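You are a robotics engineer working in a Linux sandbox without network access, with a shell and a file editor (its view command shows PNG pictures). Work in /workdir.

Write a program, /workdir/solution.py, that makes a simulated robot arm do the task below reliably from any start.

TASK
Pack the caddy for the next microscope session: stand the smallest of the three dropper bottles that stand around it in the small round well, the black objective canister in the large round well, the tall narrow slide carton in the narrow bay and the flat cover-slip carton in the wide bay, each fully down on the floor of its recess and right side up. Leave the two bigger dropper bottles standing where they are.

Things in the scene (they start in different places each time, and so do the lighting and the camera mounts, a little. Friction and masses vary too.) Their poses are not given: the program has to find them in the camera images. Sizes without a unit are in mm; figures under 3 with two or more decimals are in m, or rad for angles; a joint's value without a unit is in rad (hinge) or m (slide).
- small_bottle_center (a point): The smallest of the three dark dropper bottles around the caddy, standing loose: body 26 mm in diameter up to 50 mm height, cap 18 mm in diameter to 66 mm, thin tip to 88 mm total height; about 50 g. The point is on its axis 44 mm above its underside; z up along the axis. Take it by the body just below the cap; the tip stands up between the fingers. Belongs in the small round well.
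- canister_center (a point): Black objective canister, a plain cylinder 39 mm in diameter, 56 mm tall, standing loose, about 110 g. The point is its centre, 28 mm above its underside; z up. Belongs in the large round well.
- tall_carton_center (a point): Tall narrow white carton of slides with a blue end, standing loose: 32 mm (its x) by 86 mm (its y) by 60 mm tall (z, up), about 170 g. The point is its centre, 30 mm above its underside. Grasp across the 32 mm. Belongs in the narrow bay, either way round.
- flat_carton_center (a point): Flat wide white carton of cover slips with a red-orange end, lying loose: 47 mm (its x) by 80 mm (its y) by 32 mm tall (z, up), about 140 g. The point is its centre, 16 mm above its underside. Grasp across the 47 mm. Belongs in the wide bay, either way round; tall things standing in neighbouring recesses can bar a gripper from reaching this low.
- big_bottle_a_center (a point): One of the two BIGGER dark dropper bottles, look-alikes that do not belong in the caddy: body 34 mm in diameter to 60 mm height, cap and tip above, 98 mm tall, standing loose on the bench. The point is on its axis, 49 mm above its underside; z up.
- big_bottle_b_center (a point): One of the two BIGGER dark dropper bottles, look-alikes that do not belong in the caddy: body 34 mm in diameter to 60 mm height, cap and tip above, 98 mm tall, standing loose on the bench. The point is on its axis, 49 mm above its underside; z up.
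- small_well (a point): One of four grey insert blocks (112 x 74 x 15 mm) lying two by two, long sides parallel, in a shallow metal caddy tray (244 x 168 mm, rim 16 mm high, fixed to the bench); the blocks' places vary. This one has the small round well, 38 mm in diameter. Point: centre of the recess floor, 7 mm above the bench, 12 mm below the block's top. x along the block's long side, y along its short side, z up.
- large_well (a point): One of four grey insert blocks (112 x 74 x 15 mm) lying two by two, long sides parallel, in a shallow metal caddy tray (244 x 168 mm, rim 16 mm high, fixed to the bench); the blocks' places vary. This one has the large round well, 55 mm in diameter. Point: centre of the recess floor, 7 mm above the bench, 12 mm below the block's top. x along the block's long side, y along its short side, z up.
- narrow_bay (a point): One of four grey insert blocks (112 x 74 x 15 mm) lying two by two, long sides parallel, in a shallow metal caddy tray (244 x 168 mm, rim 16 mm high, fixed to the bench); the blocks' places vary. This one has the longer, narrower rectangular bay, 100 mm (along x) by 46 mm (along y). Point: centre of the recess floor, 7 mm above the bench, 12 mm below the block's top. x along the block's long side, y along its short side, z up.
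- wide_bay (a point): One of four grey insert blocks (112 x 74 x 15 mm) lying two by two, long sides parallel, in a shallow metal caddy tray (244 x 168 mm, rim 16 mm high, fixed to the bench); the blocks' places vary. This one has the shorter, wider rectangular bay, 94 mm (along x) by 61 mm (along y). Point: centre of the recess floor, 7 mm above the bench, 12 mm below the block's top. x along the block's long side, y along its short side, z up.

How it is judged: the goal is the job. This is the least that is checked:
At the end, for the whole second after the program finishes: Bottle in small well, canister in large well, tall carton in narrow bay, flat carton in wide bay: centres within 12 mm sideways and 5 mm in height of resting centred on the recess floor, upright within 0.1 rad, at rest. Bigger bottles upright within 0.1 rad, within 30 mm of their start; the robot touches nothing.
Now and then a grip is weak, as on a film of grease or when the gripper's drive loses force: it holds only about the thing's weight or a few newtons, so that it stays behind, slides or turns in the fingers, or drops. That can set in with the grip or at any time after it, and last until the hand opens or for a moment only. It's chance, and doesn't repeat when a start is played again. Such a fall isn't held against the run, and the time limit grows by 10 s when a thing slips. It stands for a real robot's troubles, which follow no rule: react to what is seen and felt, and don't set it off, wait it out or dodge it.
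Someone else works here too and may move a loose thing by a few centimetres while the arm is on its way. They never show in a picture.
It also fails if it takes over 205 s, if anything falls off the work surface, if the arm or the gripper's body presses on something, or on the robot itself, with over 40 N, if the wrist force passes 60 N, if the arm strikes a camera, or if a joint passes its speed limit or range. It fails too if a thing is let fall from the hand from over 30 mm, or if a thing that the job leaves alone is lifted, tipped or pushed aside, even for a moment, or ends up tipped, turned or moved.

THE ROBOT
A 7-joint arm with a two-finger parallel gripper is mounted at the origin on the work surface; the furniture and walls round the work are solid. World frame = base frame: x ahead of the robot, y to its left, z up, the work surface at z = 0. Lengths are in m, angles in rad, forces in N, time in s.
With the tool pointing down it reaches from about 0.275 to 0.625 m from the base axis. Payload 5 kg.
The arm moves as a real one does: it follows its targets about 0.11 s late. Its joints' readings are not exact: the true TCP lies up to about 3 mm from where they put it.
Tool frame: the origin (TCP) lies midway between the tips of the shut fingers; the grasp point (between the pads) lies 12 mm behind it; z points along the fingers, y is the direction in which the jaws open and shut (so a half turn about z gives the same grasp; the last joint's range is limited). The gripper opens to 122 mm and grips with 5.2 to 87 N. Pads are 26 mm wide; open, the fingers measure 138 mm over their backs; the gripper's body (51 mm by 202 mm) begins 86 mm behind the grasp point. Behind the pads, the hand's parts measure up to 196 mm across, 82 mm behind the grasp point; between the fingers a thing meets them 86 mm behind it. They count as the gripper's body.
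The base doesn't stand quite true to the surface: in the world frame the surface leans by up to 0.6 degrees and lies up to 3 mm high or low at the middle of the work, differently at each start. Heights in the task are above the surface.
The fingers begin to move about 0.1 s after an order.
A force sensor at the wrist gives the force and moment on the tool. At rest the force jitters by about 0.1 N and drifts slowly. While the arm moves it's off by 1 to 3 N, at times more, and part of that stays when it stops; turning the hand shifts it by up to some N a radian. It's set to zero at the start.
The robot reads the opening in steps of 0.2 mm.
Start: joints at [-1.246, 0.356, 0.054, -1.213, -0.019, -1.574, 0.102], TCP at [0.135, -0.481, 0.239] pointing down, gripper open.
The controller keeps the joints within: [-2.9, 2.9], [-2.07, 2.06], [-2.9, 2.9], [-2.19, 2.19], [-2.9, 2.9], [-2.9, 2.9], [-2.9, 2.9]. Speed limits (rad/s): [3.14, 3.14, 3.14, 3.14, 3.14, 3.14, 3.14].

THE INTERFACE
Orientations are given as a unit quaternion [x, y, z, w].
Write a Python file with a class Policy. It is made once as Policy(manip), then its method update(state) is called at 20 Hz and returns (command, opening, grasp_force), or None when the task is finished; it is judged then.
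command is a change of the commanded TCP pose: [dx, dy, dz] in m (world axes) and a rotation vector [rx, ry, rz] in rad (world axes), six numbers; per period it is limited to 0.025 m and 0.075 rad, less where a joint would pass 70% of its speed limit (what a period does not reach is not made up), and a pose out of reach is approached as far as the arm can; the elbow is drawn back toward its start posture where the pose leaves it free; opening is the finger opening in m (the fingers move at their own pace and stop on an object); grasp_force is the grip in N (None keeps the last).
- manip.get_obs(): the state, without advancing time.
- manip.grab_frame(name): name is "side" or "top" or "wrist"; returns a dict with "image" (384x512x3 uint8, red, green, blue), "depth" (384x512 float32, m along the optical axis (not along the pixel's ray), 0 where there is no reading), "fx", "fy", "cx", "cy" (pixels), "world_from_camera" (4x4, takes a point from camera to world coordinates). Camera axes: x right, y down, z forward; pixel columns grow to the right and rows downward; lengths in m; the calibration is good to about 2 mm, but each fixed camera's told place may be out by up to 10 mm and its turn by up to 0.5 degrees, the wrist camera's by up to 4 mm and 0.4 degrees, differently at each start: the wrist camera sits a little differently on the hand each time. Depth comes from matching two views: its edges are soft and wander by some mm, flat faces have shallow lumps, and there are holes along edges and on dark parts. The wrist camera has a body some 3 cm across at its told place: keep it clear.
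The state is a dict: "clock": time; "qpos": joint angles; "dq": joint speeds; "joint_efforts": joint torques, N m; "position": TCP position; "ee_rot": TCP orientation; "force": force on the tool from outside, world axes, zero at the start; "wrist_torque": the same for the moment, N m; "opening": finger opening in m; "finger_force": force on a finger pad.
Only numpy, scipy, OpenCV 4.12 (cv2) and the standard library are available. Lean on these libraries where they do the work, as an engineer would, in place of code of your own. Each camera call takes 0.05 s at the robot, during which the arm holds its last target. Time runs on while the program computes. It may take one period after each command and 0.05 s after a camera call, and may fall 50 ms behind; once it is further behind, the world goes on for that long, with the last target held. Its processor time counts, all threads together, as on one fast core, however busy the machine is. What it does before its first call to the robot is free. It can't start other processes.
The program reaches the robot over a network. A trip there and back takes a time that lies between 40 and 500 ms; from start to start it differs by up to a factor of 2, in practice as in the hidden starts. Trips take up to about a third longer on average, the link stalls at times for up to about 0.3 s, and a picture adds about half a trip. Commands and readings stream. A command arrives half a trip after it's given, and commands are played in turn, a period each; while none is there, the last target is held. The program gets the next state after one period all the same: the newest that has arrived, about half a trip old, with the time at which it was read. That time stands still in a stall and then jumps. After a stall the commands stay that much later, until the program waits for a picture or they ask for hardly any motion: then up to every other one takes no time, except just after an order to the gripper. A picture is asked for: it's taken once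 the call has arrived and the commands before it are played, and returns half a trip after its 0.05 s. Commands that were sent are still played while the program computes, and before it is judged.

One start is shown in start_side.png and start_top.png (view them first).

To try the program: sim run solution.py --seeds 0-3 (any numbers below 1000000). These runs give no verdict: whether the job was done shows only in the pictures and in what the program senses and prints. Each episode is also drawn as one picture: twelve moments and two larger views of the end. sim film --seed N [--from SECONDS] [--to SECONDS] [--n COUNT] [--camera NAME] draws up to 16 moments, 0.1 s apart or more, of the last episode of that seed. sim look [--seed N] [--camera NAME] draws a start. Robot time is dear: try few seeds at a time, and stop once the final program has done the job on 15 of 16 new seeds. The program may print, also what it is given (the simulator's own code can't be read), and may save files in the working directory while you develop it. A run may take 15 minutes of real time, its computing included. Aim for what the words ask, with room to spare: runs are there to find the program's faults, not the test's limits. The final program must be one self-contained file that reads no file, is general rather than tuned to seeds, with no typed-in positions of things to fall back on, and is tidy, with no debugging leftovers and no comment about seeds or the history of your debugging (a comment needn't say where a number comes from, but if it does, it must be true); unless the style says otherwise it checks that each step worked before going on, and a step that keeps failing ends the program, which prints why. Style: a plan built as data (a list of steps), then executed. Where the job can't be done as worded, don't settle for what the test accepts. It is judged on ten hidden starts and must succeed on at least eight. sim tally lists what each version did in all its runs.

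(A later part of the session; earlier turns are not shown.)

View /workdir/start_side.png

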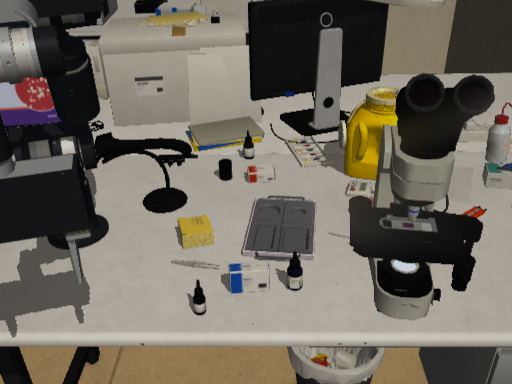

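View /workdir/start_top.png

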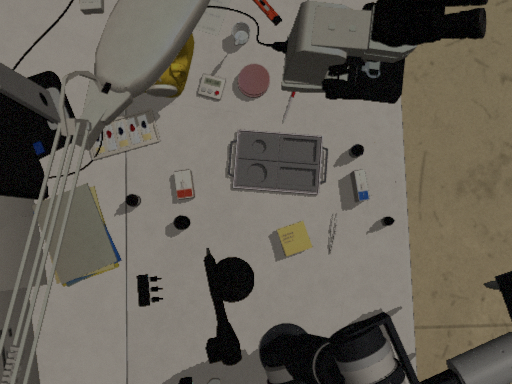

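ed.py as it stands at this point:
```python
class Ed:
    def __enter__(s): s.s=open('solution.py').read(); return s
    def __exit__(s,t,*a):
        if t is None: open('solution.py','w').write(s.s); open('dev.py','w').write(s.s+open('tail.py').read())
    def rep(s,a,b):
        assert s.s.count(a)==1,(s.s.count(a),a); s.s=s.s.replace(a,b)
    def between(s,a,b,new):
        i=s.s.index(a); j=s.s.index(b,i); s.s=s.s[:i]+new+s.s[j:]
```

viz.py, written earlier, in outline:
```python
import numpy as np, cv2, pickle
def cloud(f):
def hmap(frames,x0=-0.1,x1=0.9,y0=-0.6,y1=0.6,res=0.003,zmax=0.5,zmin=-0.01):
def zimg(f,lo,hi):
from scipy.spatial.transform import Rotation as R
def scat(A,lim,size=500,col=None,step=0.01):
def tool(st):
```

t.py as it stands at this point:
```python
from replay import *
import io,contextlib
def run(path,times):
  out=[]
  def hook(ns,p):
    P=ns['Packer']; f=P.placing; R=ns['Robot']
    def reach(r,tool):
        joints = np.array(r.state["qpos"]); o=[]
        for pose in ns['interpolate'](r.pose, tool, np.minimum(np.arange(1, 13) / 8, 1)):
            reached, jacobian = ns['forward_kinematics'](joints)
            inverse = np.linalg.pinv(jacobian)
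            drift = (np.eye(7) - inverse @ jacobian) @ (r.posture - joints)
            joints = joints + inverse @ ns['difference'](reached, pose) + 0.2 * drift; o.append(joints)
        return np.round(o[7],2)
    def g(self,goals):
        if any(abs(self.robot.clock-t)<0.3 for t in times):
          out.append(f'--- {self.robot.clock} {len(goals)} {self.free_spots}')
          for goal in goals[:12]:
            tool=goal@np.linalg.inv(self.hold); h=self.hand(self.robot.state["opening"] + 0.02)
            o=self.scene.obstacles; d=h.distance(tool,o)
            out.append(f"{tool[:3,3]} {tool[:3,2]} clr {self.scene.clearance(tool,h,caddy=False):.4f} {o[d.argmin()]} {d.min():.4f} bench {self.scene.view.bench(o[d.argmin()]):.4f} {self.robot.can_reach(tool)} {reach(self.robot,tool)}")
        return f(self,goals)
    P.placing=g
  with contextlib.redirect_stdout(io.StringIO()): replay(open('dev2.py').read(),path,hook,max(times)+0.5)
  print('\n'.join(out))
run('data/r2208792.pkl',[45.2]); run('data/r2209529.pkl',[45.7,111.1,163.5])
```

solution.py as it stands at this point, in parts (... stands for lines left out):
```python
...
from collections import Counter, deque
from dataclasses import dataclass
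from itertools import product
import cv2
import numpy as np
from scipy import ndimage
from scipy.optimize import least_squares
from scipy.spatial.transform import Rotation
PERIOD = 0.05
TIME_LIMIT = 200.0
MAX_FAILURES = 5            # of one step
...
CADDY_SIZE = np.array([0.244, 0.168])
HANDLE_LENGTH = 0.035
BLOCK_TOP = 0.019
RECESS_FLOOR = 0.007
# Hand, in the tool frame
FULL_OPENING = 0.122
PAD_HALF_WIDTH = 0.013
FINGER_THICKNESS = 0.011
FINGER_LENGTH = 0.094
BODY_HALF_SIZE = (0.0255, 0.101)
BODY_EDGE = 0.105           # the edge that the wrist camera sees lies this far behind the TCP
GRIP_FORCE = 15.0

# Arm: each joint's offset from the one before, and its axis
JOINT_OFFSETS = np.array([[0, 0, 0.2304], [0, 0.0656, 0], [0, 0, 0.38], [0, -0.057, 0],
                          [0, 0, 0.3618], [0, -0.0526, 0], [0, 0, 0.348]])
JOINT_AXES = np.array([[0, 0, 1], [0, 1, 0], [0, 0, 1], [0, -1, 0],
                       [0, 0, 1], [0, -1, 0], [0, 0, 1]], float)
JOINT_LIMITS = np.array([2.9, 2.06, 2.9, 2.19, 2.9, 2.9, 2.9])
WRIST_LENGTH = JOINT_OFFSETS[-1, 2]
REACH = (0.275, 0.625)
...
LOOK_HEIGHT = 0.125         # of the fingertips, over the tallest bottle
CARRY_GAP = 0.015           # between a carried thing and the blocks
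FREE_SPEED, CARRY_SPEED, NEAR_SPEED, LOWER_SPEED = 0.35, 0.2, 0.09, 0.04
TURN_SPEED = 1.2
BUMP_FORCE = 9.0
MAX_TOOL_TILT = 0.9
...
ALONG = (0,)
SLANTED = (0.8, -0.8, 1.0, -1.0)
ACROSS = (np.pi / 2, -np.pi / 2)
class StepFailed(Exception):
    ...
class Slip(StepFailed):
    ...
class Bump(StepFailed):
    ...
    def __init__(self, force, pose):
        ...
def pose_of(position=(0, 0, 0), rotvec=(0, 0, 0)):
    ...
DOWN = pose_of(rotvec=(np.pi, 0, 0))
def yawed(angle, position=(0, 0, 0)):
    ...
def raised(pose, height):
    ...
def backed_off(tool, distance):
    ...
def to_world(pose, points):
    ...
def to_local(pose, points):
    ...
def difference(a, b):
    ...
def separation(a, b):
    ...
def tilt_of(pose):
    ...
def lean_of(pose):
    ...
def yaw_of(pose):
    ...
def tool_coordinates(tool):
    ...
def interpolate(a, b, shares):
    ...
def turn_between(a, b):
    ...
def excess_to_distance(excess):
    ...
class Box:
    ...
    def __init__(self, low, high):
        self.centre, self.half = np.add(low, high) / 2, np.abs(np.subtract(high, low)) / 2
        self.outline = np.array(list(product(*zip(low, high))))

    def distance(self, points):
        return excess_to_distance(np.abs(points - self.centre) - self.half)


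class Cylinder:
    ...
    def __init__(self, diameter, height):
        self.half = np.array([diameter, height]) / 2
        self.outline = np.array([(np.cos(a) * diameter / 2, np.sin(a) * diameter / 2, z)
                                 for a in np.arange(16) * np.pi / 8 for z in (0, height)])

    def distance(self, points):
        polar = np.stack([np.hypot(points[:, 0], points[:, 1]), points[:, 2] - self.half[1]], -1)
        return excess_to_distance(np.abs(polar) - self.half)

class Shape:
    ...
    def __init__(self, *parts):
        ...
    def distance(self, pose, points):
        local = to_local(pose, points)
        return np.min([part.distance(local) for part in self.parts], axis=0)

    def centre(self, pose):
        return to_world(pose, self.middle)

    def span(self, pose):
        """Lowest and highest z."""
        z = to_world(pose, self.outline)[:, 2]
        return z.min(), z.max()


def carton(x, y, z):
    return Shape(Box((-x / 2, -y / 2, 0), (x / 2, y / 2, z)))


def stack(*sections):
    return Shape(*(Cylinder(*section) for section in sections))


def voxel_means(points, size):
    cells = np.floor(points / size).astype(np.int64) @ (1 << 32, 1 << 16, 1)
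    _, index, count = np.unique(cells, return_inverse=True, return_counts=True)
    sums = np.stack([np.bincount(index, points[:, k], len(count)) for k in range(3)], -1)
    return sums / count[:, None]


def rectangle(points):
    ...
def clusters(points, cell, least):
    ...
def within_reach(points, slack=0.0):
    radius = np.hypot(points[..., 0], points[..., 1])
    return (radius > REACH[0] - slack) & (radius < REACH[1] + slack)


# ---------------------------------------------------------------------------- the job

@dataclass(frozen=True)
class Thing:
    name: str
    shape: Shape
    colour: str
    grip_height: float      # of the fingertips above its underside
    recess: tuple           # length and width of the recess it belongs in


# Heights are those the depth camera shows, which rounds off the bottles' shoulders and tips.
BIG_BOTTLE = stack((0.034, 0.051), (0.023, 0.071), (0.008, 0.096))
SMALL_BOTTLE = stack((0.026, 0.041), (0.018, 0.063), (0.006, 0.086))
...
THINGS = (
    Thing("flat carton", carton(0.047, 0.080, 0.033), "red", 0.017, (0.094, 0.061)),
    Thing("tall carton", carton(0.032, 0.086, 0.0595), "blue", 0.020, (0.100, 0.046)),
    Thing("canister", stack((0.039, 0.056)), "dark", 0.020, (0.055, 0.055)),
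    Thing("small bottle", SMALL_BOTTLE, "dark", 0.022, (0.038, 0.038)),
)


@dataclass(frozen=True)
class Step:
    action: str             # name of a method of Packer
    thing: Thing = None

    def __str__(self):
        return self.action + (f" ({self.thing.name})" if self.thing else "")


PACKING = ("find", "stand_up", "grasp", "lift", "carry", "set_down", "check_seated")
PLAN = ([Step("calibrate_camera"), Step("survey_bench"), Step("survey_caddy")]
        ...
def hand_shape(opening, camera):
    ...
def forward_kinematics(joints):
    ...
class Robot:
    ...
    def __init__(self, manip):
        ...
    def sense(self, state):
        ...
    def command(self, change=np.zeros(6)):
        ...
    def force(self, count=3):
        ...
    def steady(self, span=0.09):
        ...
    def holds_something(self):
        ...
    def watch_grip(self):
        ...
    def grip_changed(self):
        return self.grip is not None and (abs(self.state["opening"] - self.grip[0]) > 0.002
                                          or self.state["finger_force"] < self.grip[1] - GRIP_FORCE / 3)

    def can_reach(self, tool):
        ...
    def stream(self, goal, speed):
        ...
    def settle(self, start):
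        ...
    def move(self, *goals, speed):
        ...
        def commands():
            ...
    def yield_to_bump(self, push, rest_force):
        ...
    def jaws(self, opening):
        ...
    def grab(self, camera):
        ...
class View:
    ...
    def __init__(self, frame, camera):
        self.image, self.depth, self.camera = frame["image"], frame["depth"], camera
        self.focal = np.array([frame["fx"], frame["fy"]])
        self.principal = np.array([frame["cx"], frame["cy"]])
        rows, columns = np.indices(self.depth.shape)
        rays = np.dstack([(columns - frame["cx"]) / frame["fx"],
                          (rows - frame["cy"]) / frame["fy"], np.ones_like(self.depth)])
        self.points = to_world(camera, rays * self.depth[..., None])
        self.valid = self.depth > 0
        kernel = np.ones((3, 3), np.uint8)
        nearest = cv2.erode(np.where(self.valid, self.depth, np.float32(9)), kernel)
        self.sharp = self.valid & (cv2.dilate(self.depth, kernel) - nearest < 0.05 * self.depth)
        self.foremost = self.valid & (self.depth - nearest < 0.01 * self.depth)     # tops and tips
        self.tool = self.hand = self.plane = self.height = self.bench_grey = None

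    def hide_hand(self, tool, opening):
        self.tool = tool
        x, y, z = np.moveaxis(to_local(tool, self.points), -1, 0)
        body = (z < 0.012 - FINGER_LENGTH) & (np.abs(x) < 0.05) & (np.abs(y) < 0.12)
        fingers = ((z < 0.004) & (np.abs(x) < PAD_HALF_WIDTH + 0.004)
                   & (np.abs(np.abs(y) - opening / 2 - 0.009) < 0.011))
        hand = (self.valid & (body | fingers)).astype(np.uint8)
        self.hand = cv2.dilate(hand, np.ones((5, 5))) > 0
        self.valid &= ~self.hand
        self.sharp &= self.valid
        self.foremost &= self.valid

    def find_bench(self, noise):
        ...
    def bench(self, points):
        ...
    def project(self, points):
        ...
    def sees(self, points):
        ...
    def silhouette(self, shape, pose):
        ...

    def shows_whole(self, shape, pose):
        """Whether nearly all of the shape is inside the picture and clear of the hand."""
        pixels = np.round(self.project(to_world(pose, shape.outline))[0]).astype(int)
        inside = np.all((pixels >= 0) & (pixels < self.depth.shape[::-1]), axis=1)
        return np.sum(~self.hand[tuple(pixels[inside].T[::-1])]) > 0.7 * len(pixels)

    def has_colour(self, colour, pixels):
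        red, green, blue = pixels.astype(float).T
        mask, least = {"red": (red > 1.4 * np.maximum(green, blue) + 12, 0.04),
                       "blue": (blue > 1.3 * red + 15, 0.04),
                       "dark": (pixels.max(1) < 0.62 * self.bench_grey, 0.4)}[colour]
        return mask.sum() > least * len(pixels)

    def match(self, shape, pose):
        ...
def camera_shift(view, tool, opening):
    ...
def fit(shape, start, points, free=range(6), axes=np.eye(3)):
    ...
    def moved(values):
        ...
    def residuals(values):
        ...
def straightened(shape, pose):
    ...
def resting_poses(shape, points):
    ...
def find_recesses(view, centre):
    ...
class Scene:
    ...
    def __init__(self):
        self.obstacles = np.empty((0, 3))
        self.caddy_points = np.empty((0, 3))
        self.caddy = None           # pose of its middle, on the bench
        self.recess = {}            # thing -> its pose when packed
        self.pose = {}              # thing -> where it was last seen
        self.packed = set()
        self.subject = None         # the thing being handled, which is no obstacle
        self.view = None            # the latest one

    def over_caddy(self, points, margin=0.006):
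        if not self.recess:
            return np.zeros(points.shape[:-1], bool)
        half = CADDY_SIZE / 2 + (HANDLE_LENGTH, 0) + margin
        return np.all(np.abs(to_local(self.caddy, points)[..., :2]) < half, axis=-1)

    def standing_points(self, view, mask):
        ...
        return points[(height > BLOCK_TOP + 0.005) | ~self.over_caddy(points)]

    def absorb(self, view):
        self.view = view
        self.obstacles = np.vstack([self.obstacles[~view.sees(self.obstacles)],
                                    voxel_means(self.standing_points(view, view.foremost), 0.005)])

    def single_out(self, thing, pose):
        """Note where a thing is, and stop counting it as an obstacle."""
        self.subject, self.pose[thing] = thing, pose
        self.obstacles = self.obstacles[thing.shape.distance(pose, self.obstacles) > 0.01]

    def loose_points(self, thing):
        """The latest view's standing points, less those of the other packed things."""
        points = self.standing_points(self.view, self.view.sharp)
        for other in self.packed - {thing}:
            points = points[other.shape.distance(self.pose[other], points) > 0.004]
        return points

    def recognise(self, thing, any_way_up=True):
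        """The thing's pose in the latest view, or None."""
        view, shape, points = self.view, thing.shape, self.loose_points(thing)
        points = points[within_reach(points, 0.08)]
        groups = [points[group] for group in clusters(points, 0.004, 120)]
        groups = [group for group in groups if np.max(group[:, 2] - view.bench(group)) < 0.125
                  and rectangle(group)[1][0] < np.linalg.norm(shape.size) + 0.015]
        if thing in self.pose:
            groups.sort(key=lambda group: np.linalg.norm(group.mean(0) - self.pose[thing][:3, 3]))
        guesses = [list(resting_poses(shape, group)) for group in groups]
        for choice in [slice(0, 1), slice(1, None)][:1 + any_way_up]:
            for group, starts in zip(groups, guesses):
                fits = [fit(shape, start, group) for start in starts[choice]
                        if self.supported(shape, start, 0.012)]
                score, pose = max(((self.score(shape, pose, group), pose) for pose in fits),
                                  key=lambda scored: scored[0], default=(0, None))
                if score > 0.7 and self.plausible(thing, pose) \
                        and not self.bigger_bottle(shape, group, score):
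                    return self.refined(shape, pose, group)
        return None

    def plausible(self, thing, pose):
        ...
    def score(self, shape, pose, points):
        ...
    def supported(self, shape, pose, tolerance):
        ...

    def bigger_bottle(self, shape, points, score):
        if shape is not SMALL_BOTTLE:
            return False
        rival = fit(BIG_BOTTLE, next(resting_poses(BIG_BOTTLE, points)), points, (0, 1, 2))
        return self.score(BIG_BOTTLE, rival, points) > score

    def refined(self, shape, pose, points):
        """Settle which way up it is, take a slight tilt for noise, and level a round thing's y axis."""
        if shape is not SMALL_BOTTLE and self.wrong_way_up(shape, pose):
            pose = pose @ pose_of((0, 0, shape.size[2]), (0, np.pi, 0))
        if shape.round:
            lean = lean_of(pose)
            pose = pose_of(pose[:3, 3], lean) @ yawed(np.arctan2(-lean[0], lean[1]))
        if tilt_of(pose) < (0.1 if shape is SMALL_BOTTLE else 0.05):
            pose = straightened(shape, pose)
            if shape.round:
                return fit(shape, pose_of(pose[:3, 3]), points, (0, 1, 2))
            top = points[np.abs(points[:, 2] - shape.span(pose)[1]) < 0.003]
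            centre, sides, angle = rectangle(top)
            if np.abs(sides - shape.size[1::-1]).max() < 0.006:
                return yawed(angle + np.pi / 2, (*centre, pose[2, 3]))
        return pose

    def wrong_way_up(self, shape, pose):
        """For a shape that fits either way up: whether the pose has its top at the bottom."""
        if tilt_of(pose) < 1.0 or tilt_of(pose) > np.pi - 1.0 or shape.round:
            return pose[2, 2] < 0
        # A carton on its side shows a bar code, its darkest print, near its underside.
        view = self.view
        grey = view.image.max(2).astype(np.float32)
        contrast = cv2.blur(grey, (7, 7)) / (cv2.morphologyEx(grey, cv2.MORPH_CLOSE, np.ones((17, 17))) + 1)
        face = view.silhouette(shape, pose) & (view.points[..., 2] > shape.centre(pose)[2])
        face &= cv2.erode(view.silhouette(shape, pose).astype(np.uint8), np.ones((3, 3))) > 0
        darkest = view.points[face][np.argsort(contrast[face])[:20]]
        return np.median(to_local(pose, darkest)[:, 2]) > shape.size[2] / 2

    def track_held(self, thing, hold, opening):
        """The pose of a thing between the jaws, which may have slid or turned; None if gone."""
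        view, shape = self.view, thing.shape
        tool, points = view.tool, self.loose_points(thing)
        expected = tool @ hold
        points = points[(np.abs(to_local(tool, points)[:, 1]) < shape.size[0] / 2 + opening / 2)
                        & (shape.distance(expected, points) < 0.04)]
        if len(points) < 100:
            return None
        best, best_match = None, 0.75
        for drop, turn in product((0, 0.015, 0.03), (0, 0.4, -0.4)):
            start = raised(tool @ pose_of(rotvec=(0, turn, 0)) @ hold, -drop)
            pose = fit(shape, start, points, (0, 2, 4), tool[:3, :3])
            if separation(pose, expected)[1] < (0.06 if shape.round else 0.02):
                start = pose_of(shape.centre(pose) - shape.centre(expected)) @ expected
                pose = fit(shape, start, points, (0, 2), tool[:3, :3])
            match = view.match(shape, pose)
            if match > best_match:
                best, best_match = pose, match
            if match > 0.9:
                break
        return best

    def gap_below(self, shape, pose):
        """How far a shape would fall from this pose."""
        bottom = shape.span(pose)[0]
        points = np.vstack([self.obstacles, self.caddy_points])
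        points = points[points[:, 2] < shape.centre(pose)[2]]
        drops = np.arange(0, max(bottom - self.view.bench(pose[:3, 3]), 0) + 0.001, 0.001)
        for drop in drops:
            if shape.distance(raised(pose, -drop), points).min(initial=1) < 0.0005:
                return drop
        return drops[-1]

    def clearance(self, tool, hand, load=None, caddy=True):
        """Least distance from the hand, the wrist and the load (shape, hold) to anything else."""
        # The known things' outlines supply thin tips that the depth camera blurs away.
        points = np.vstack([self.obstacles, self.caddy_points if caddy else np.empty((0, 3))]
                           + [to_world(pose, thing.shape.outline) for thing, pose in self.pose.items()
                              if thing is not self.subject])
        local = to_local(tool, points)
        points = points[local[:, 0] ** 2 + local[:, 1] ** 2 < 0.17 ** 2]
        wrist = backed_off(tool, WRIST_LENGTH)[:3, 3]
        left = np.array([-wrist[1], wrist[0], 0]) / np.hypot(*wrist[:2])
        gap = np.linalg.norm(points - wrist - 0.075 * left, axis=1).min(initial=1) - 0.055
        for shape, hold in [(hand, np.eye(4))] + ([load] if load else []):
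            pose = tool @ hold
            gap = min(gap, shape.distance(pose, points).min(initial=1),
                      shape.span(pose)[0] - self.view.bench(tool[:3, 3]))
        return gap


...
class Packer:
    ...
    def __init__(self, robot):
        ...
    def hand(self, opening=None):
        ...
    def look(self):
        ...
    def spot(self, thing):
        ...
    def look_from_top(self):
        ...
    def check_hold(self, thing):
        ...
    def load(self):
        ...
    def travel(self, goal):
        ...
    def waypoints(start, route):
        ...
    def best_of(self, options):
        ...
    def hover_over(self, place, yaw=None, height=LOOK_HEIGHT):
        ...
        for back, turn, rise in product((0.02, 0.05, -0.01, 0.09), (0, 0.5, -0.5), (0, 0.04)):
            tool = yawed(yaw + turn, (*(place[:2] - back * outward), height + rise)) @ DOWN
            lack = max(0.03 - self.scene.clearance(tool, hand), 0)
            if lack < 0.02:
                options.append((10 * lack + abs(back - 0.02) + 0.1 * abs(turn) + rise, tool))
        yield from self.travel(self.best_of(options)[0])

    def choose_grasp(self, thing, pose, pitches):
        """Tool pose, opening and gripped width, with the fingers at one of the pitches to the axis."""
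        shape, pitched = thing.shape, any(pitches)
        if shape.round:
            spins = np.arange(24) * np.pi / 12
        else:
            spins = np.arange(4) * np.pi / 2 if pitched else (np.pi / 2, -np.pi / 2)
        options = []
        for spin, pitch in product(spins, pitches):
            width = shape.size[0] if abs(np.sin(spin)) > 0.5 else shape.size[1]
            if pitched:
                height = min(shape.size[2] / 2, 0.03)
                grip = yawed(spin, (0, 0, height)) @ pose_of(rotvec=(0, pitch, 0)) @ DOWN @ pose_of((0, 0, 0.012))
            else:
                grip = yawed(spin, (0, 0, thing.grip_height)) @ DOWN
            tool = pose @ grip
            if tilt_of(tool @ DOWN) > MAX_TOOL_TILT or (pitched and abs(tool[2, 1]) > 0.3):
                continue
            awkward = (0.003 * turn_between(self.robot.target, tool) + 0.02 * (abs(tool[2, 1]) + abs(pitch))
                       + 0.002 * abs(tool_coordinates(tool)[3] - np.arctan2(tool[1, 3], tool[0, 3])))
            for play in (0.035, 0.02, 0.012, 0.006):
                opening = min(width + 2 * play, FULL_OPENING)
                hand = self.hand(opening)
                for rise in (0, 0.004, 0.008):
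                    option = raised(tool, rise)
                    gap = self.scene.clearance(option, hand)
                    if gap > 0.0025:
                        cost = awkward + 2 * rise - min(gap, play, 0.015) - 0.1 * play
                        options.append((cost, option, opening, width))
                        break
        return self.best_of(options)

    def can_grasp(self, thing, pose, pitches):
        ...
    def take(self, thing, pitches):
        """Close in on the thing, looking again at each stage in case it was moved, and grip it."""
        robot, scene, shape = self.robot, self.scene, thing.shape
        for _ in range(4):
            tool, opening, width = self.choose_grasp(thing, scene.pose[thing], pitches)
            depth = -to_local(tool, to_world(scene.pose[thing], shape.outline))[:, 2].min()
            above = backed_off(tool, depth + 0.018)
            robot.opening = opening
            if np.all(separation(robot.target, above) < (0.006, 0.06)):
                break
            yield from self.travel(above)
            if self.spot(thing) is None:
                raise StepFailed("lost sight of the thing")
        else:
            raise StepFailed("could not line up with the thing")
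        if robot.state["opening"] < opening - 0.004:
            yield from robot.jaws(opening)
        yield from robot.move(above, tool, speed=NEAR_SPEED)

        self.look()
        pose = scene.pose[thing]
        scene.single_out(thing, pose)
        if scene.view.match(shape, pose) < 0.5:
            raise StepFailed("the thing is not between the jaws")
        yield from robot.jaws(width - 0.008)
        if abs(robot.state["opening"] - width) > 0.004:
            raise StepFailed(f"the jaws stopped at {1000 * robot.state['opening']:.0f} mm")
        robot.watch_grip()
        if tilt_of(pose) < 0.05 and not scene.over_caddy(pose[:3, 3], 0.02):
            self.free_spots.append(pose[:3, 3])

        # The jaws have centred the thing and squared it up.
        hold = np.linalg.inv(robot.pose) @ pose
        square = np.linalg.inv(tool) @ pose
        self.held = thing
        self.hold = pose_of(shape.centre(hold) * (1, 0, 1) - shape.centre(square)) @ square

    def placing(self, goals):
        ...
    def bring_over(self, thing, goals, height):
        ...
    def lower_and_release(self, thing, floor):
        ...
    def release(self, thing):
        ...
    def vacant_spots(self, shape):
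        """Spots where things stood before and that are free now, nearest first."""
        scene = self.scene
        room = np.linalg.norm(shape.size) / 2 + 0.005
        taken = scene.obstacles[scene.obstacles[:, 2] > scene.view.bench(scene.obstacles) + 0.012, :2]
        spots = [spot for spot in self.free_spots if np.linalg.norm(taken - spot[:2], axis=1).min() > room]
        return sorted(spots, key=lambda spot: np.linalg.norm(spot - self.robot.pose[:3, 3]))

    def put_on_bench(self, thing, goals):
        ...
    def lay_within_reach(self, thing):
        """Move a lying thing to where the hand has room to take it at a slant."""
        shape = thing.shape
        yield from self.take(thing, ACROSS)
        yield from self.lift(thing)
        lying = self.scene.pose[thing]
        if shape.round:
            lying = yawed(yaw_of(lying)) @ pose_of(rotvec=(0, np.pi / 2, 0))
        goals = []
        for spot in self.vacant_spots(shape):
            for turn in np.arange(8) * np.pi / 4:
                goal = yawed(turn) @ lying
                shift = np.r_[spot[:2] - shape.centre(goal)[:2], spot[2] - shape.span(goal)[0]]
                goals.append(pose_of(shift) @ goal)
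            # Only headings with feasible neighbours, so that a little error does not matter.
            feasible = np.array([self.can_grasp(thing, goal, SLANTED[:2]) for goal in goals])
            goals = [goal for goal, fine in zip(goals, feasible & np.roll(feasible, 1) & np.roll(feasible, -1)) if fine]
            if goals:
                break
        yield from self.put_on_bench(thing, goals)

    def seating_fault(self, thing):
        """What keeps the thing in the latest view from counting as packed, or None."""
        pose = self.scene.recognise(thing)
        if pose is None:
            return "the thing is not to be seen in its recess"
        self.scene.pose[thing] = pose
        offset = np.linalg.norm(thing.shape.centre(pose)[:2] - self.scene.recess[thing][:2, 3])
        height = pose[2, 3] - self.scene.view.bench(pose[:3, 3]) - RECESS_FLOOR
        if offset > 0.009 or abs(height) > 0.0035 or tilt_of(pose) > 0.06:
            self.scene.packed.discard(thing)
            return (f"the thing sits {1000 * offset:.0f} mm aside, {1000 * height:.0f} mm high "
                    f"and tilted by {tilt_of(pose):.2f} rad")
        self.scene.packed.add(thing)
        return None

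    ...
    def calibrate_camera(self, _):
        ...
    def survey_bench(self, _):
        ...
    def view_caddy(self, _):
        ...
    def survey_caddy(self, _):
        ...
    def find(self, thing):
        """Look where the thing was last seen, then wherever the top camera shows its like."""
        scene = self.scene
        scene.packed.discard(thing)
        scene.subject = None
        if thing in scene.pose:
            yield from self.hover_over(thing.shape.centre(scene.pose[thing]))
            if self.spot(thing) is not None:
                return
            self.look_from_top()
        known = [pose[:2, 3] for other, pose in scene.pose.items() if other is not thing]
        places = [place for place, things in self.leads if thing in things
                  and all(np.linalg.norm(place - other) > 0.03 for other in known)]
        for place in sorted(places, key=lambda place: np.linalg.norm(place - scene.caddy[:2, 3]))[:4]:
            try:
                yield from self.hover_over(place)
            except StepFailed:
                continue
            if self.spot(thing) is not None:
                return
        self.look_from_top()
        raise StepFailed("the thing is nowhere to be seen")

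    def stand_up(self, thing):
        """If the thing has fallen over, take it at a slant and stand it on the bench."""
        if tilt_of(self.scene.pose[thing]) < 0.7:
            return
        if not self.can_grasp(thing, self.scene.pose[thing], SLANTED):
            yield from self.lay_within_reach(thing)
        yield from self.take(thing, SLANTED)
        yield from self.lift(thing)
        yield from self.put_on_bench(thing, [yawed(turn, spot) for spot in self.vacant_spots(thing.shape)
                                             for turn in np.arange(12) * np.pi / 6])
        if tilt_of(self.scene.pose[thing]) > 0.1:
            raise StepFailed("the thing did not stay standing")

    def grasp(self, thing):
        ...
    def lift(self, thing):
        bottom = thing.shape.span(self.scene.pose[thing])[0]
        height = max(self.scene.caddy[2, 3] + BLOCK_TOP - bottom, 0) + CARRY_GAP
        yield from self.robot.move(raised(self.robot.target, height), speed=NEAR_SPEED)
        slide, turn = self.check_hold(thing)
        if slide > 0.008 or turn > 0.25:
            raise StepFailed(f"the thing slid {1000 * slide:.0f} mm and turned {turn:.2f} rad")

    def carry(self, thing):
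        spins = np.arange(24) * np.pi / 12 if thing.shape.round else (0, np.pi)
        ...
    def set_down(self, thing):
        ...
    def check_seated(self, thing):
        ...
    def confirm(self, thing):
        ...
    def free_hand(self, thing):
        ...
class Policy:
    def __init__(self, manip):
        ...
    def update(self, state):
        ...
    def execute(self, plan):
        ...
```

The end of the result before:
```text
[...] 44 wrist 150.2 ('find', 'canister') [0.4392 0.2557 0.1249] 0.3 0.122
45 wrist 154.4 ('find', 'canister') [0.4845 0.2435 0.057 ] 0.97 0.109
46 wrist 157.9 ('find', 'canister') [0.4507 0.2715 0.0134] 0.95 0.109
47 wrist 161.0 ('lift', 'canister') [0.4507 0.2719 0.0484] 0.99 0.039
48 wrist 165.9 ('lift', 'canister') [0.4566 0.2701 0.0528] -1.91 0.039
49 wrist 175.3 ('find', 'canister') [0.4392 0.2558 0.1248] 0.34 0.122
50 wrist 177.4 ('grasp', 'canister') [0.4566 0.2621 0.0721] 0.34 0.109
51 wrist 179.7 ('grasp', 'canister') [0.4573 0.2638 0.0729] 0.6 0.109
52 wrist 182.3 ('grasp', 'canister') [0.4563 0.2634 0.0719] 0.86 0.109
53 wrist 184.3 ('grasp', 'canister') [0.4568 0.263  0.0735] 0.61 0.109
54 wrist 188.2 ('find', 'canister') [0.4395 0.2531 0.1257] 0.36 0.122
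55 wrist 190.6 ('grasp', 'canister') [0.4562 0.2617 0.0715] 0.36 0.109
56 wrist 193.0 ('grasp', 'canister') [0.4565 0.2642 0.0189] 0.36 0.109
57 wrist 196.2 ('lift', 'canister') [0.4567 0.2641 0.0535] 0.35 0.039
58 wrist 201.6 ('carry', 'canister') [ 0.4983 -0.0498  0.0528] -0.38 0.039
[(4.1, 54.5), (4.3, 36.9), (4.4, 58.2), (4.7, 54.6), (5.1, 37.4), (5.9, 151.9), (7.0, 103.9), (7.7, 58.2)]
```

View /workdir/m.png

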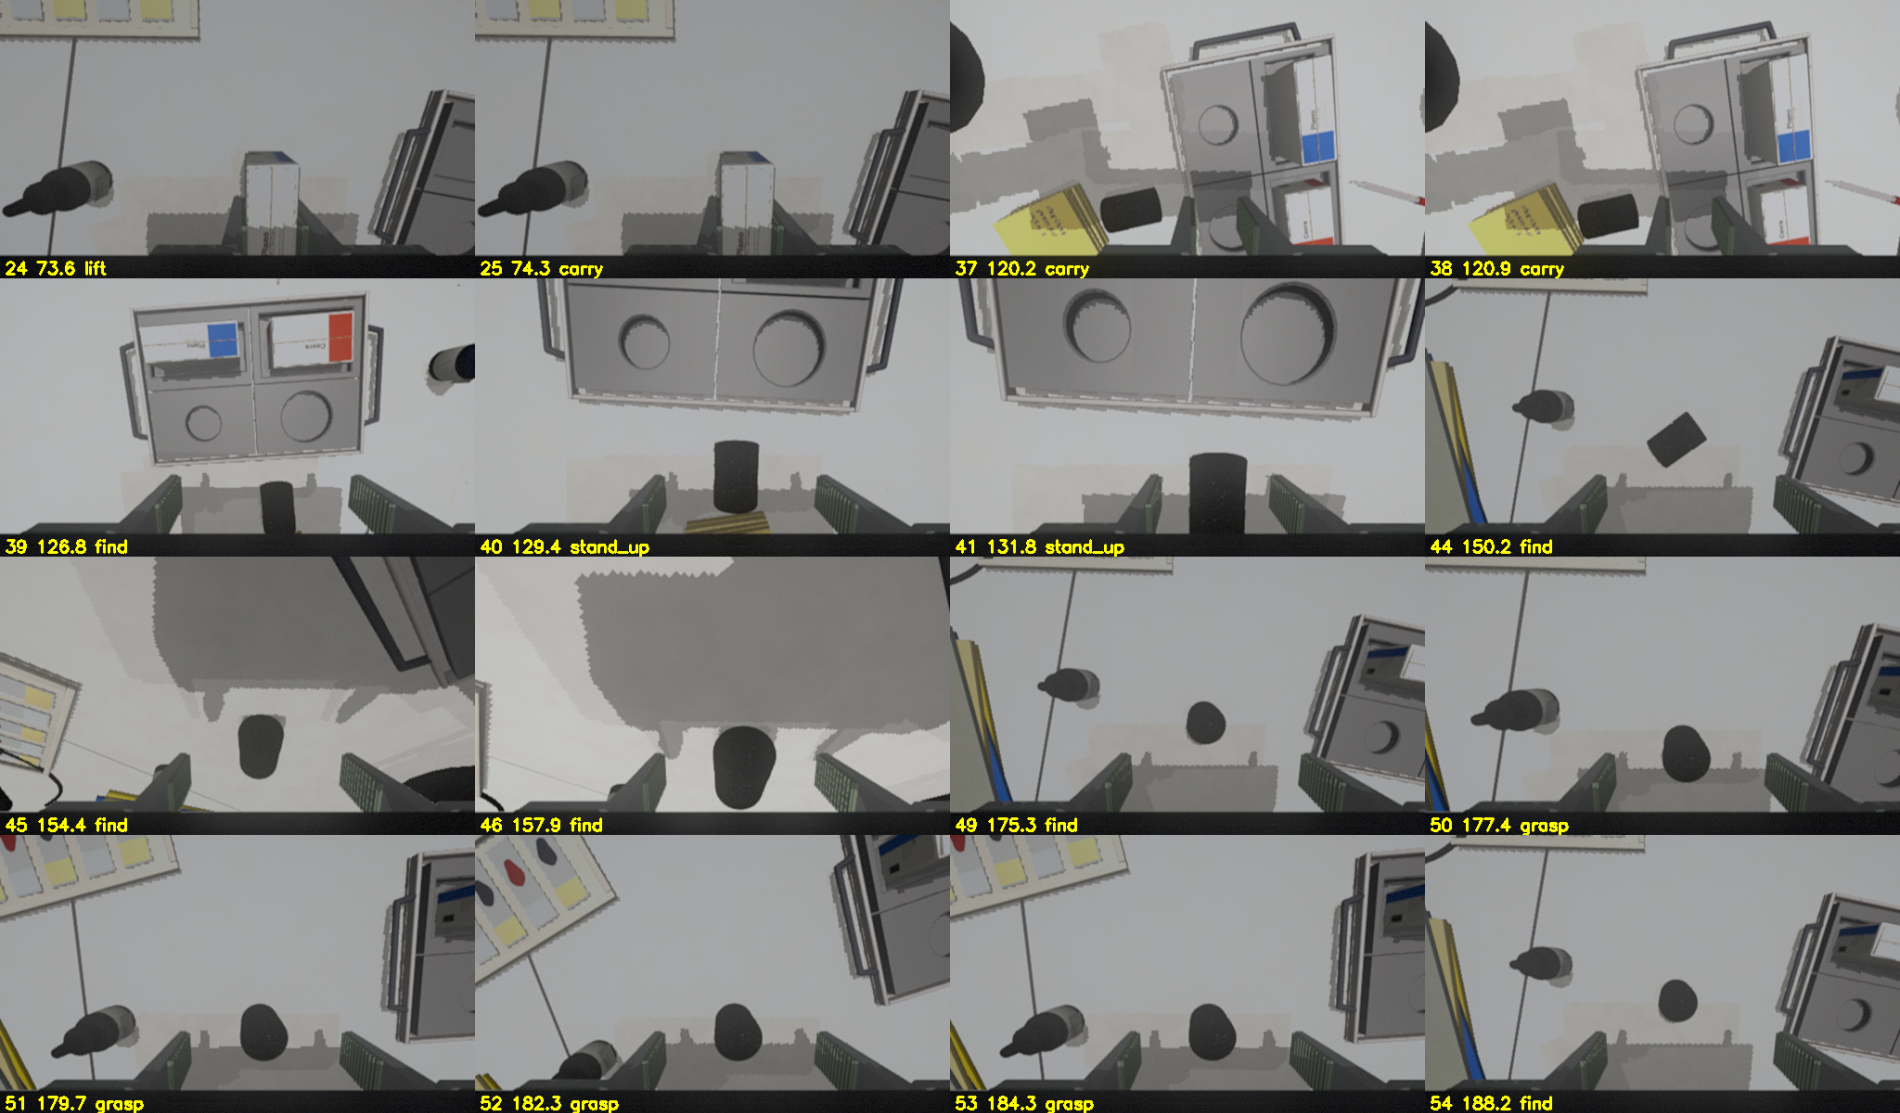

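```bash
cd /workdir; python3 - <<'E'
from ed import Ed
with Ed() as e:
    e.rep('''        self.foremost = self.valid & (self.depth - nearest < 0.01 * self.depth)     # tops and tips
''','''        # Tops and tips, without the stray readings that trail from edges and among holes.
        self.foremost = (self.valid & (self.depth - nearest < 0.01 * self.depth)
                         & (cv2.blur(self.valid.astype(np.float32), (3, 3)) > 0.7))
''')
    e.rep('''        self.foremost &= self.valid
''','''        self.foremost &= cv2.dilate(hand, np.ones((15, 15))) == 0
''')
    e.rep('def voxel_means(points, size):\n','def voxel_means(points, size, least=1):\n')
    e.rep('    return sums / count[:, None]\n','    return (sums / count[:, None])[count >= least]\n')
    e.rep('''        self.outline = np.array(list(product(*zip(low, high))))
''','''        self.outline = np.array(list(product(*zip(low, high))))

    def skin(self):
        """Points all over the surface."""
        grid = np.array(list(product(np.linspace(-1, 1, 9), repeat=3)))
        return self.centre + self.half * grid[np.abs(grid).max(1) == 1]
''')
    e.rep('''for z in (0, height)])
''','''for z in (0, height)])

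    def skin(self):
        """Points all over the surface."""
        return np.vstack([self.outline[1::2] * (1, 1, share) for share in np.linspace(0, 1, 7)])
''')
    e.between('    def over_caddy','    def single_out','''    def over_caddy(self, points, margin=0.006, handles=True):
        if not self.recess:
            return np.zeros(points.shape[:-1], bool)
        half = CADDY_SIZE / 2 + (HANDLE_LENGTH * handles, 0) + margin
        return np.all(np.abs(to_local(self.caddy, points)[..., :2]) < half, axis=-1)

    def standing_points(self, view, mask):
        """Those of the masked points of a view that are neither bench nor caddy."""
        mask = mask & (view.height > 0.007)
        points, height = view.points[mask], view.height[mask]
        return points[(height > BLOCK_TOP + 0.005) | ~self.over_caddy(points)]

    def absorb(self, view):
        """Renew the obstacles that the view covers. In the caddy there are only known things."""
        self.view = view
        fresh = voxel_means(self.standing_points(view, view.foremost), 0.005, least=3)
        points = np.vstack([self.obstacles[~view.sees(self.obstacles)], fresh])
        self.obstacles = points[~self.over_caddy(points, 0, handles=False)]

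    def solid_points(self, caddy=True):
        """Obstacles, the known things other than the one being handled, and the caddy."""
        things = [to_world(pose, SKINS[thing]) for thing, pose in self.pose.items()
                  if thing is not self.subject]
        return np.vstack([self.obstacles, *things] + [self.caddy_points] * caddy)

''')
    e.rep('''

@dataclass(frozen=True)
class Step:''','''SKINS = {thing: np.vstack([part.skin() for part in thing.shape.parts]) for thing in THINGS}


@dataclass(frozen=True)
class Step:''')
    e.between('    def loose_points','    def recognise','''    def loose_points(self, thing):
        """The latest view's standing points, less those that clearly belong to something else."""
        view = self.view
        brightest, dimmest = view.image.max(2), view.image.min(2)
        foreign = (brightest - dimmest > 0.4 * brightest + 15) & ~view.coloured(thing.colour, view.image)
        points = self.standing_points(view, view.sharp & ~foreign)
        for other, pose in self.pose.items():
            if other is not thing and view.match(other.shape, pose) > 0.6:
                points = points[other.shape.distance(pose, points) > 0.004]
        return points

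''')
    e.between('    def has_colour','    def match','''    def coloured(self, colour, pixels):
        red, green, blue = np.moveaxis(pixels.astype(np.float32), -1, 0)
        if colour == "red":
            return red > 1.4 * np.maximum(green, blue) + 12
        if colour == "blue":
            return blue > 1.3 * red + 15
        return np.maximum(np.maximum(red, green), blue) < 0.62 * self.bench_grey

    def has_colour(self, colour, pixels):
        """Whether the pixels are largely dark, or have a patch of red or blue."""
        return self.coloured(colour, pixels).sum() > (0.4 if colour == "dark" else 0.04) * len(pixels)

''')
    e.between('        # The known things\' outlines','        local = to_local(tool, points)\n        points = points[local','        points = self.solid_points(caddy)\n')
    e.rep('''        points = np.vstack([self.obstacles, self.caddy_points])
        points = points[points[:, 2] <''','''        points = self.solid_points()
        points = points[points[:, 2] <''')
    e.rep('''        taken = scene.obstacles[scene.obstacles[:, 2] > scene.view.bench(scene.obstacles) + 0.012, :2]
''','''        taken = scene.solid_points()
        taken = taken[taken[:, 2] > scene.view.bench(taken) + 0.012, :2]
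''')
    e.rep('        self.packed = set()\n','')
    e.rep('        scene.packed.discard(thing)\n','')
    e.rep('            self.scene.packed.discard(thing)\n','')
    e.rep('        self.scene.packed.add(thing)\n','')
    e.rep('''        for drop, turn in product((0, 0.015, 0.03), (0, 0.4, -0.4)):''','''        for turn, drop in product((0, 0.4, -0.4), (0, 0.015, 0.03)):''')
    e.rep('''            match = view.match(shape, pose)
            if match > best_match:
                best, best_match = pose, match
            if match > 0.9:
''','''            match = view.match(shape, pose)
            if match > best_match and separation(pose, expected)[1] < 0.9:
                best, best_match = pose, match
            if best_match > 0.95:
''')
    e.rep('self.grip[1] - GRIP_FORCE / 3)','self.grip[1] - WEAKENING)')
    e.rep('GRIP_FORCE = 15.0\n','GRIP_FORCE = 15.0\nWEAKENING = 3.0             # loss of finger force that counts as the grip giving way\n')
    e.rep('''            raise StepFailed(f"the thing slid {1000 * slide:.0f} mm and turned {turn:.2f} rad")
''','''            raise StepFailed(f"the thing slid {1000 * slide:.0f} mm and turned {turn:.2f} rad")
        if self.robot.state["finger_force"] < GRIP_FORCE - WEAKENING:
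            raise StepFailed("the grip is weak")
''')
    # keep a grasp once lined up
    e.rep('def choose_grasp(self, thing, pose, pitches):','def choose_grasp(self, thing, pose, pitches, lined_up=False):')
    e.between('            awkward = (0.003','            for play in','''            turn = turn_between(self.robot.target, tool)
            twist = abs(tool_coordinates(tool)[3] - np.arctan2(tool[1, 3], tool[0, 3]))
            awkward = 0.003 * turn + 0.002 * twist + 0.02 * (abs(tool[2, 1]) + abs(pitch))
            if lined_up and turn < 0.12:
                awkward -= 0.008
''')
    e.rep('''        for _ in range(4):
            tool, opening, width = self.choose_grasp(thing, scene.pose[thing], pitches)''','''        for looks in range(4):
            tool, opening, width = self.choose_grasp(thing, scene.pose[thing], pitches, looks > 0)''')
    e.rep('if np.all(separation(robot.target, above) < (0.006, 0.06)):','if np.all(separation(robot.target, above) < (0.007, 0.1)):')
    # canister ends
    e.rep('''                    return self.refined(shape, pose, group)''','''                    return self.refined(thing, pose, group)''')
    e.rep('def refined(self, shape, pose, points):','def refined(self, thing, pose, points):')
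    e.rep('''        if shape is not SMALL_BOTTLE and self.wrong_way_up(shape, pose):
            pose = pose @ pose_of((0, 0, shape.size[2]), (0, np.pi, 0))
''','''        shape = thing.shape
        if shape is not SMALL_BOTTLE and self.wrong_way_up(thing, pose):
            pose = shape.upturned(pose)
''')
    e.rep('''    def span(self, pose):''','''    def upturned(self, pose):
        return pose @ pose_of((0, 0, self.size[2]), (0, np.pi, 0))

    def span(self, pose):''')
    e.between('    def wrong_way_up','        # A carton on its side','''    def wrong_way_up(self, thing, pose):
        """For a shape that fits either way up: whether the pose has its top at the bottom."""
        shape = thing.shape
        if abs(pose[2, 2]) > 0.5:
            return pose[2, 2] < 0
        if shape.round:
            # The canister's ends look alike. Keep to the last choice; after a fall, take it to
            # have tipped forward, toward where the hand stopped.
            last = self.pose.get(thing, pose)
            upward = last[:3, 2] if abs(last[2, 2]) < 0.5 else last[:3, 3] - shape.centre(pose)
            return pose[:2, 2] @ upward[:2] < 0
''')
    e.rep('''        if not self.can_grasp(thing, self.scene.pose[thing], SLANTED):
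''','''        if not self.can_grasp(thing, self.scene.pose[thing], SLANTED):
''')
E
cat > t.py <<'E'
from solution import *
from viz import load,scat
import sys
np.set_printoptions(precision=4,suppress=True,linewidth=200)
class M:
    def get_obs(s): return s.f['st']
    def grab_frame(s,n): return s.f
ims=[]
for path,n in (('data/r2208792.pkl',30),('data/r2209529.pkl',58),('data/r2209497.pkl',58)):
  fr,log,ex=load(path)
  m=M(); m.f=fr[0]; r=Robot(m); p=Packer(r); list(p.calibrate_camera(None)); m.f=fr[1]; list(p.survey_bench(None))
  m.f=fr[2]; p.view_caddy=lambda _:iter(()); p.look(); list(p.survey_caddy(None))
  for f in fr[3:n]:
    if f['name']!='wrist': continue
    m.f=f; th=[t for t in THINGS if t.name==f['ev'][2]][0]
    if f['order']<th.shape.size[0]-0.004 and f['st']['finger_force']>1:
        p.look(); T=p.scene.view.tool; h=np.linalg.inv(T)@yawed(yaw_of(T@DOWN)+np.pi/2,T[:3,3]-(0,0,th.grip_height))
        q=p.scene.track_held(th,h,f['st']['opening'])
        if q is not None: p.scene.single_out(th,q)
        else: print('untracked',f['st']['clock'])
    else:
        q=p.spot(th)
        if q is None: print('none',path,f['st']['clock'],f['ev'])
  o=p.scene.obstacles; o=o[o[:,2]<0.2]
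  col=cv2.applyColorMap((np.clip(o[:,2]/0.1,0,1)*255).astype(np.uint8)[:,None],cv2.COLORMAP_JET)[:,0]
  ims.append(scat(np.c_[-o[:,1],o[:,0]],(-0.5,0.4,0.0),650,col,0.1))
cv2.imwrite('m.png',np.hstack(ims)[50:550])
E
python3 t.py
```

View /workdir/m.png

```text
none data/r2208792.pkl 12.3667 (8.3583, 'grasp', 'flat carton')
none data/r2208792.pkl 26.9083 (22.6583, 'grasp', 'flat carton')
none data/r2208792.pkl 42.6167 (38.5833, 'grasp', 'tall carton')
none data/r2208792.pkl 53.9833 (50.25, 'grasp', 'tall carton')
none data/r2208792.pkl 65.5333 (61.7, 'grasp', 'tall carton')
none data/r2209529.pkl 30.9167 (26.6167, 'carry', 'flat carton')
none data/r2209529.pkl 31.5583 (26.6167, 'carry', 'flat carton')
none data/r2209529.pkl 89.4083 (85.0583, 'grasp', 'tall carton')
none data/r2209529.pkl 108.4083 (102.6833, 'grasp', 'tall carton')
none data/r2209529.pkl 124.15 (118.5083, 'grasp', 'tall carton')
untracked 163.5333
untracked 164.075
none data/r2209497.pkl 13.4333 (8.8, 'grasp', 'flat carton')
none data/r2209497.pkl 20.2583 (16.3583, 'carry', 'flat carton')
none data/r2209497.pkl 20.8583 (16.3583, 'carry', 'flat carton')
none data/r2209497.pkl 53.25 (48.2917, 'grasp', 'tall carton')
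none data/r2209497.pkl 70.475 (65.6, 'grasp', 'tall carton')
none data/r2209497.pkl 84.6917 (80.05, 'grasp', 'tall carton')
none data/r2209497.pkl 101.8167 (97.375, 'find', 'canister')
untracked 161.0083
```

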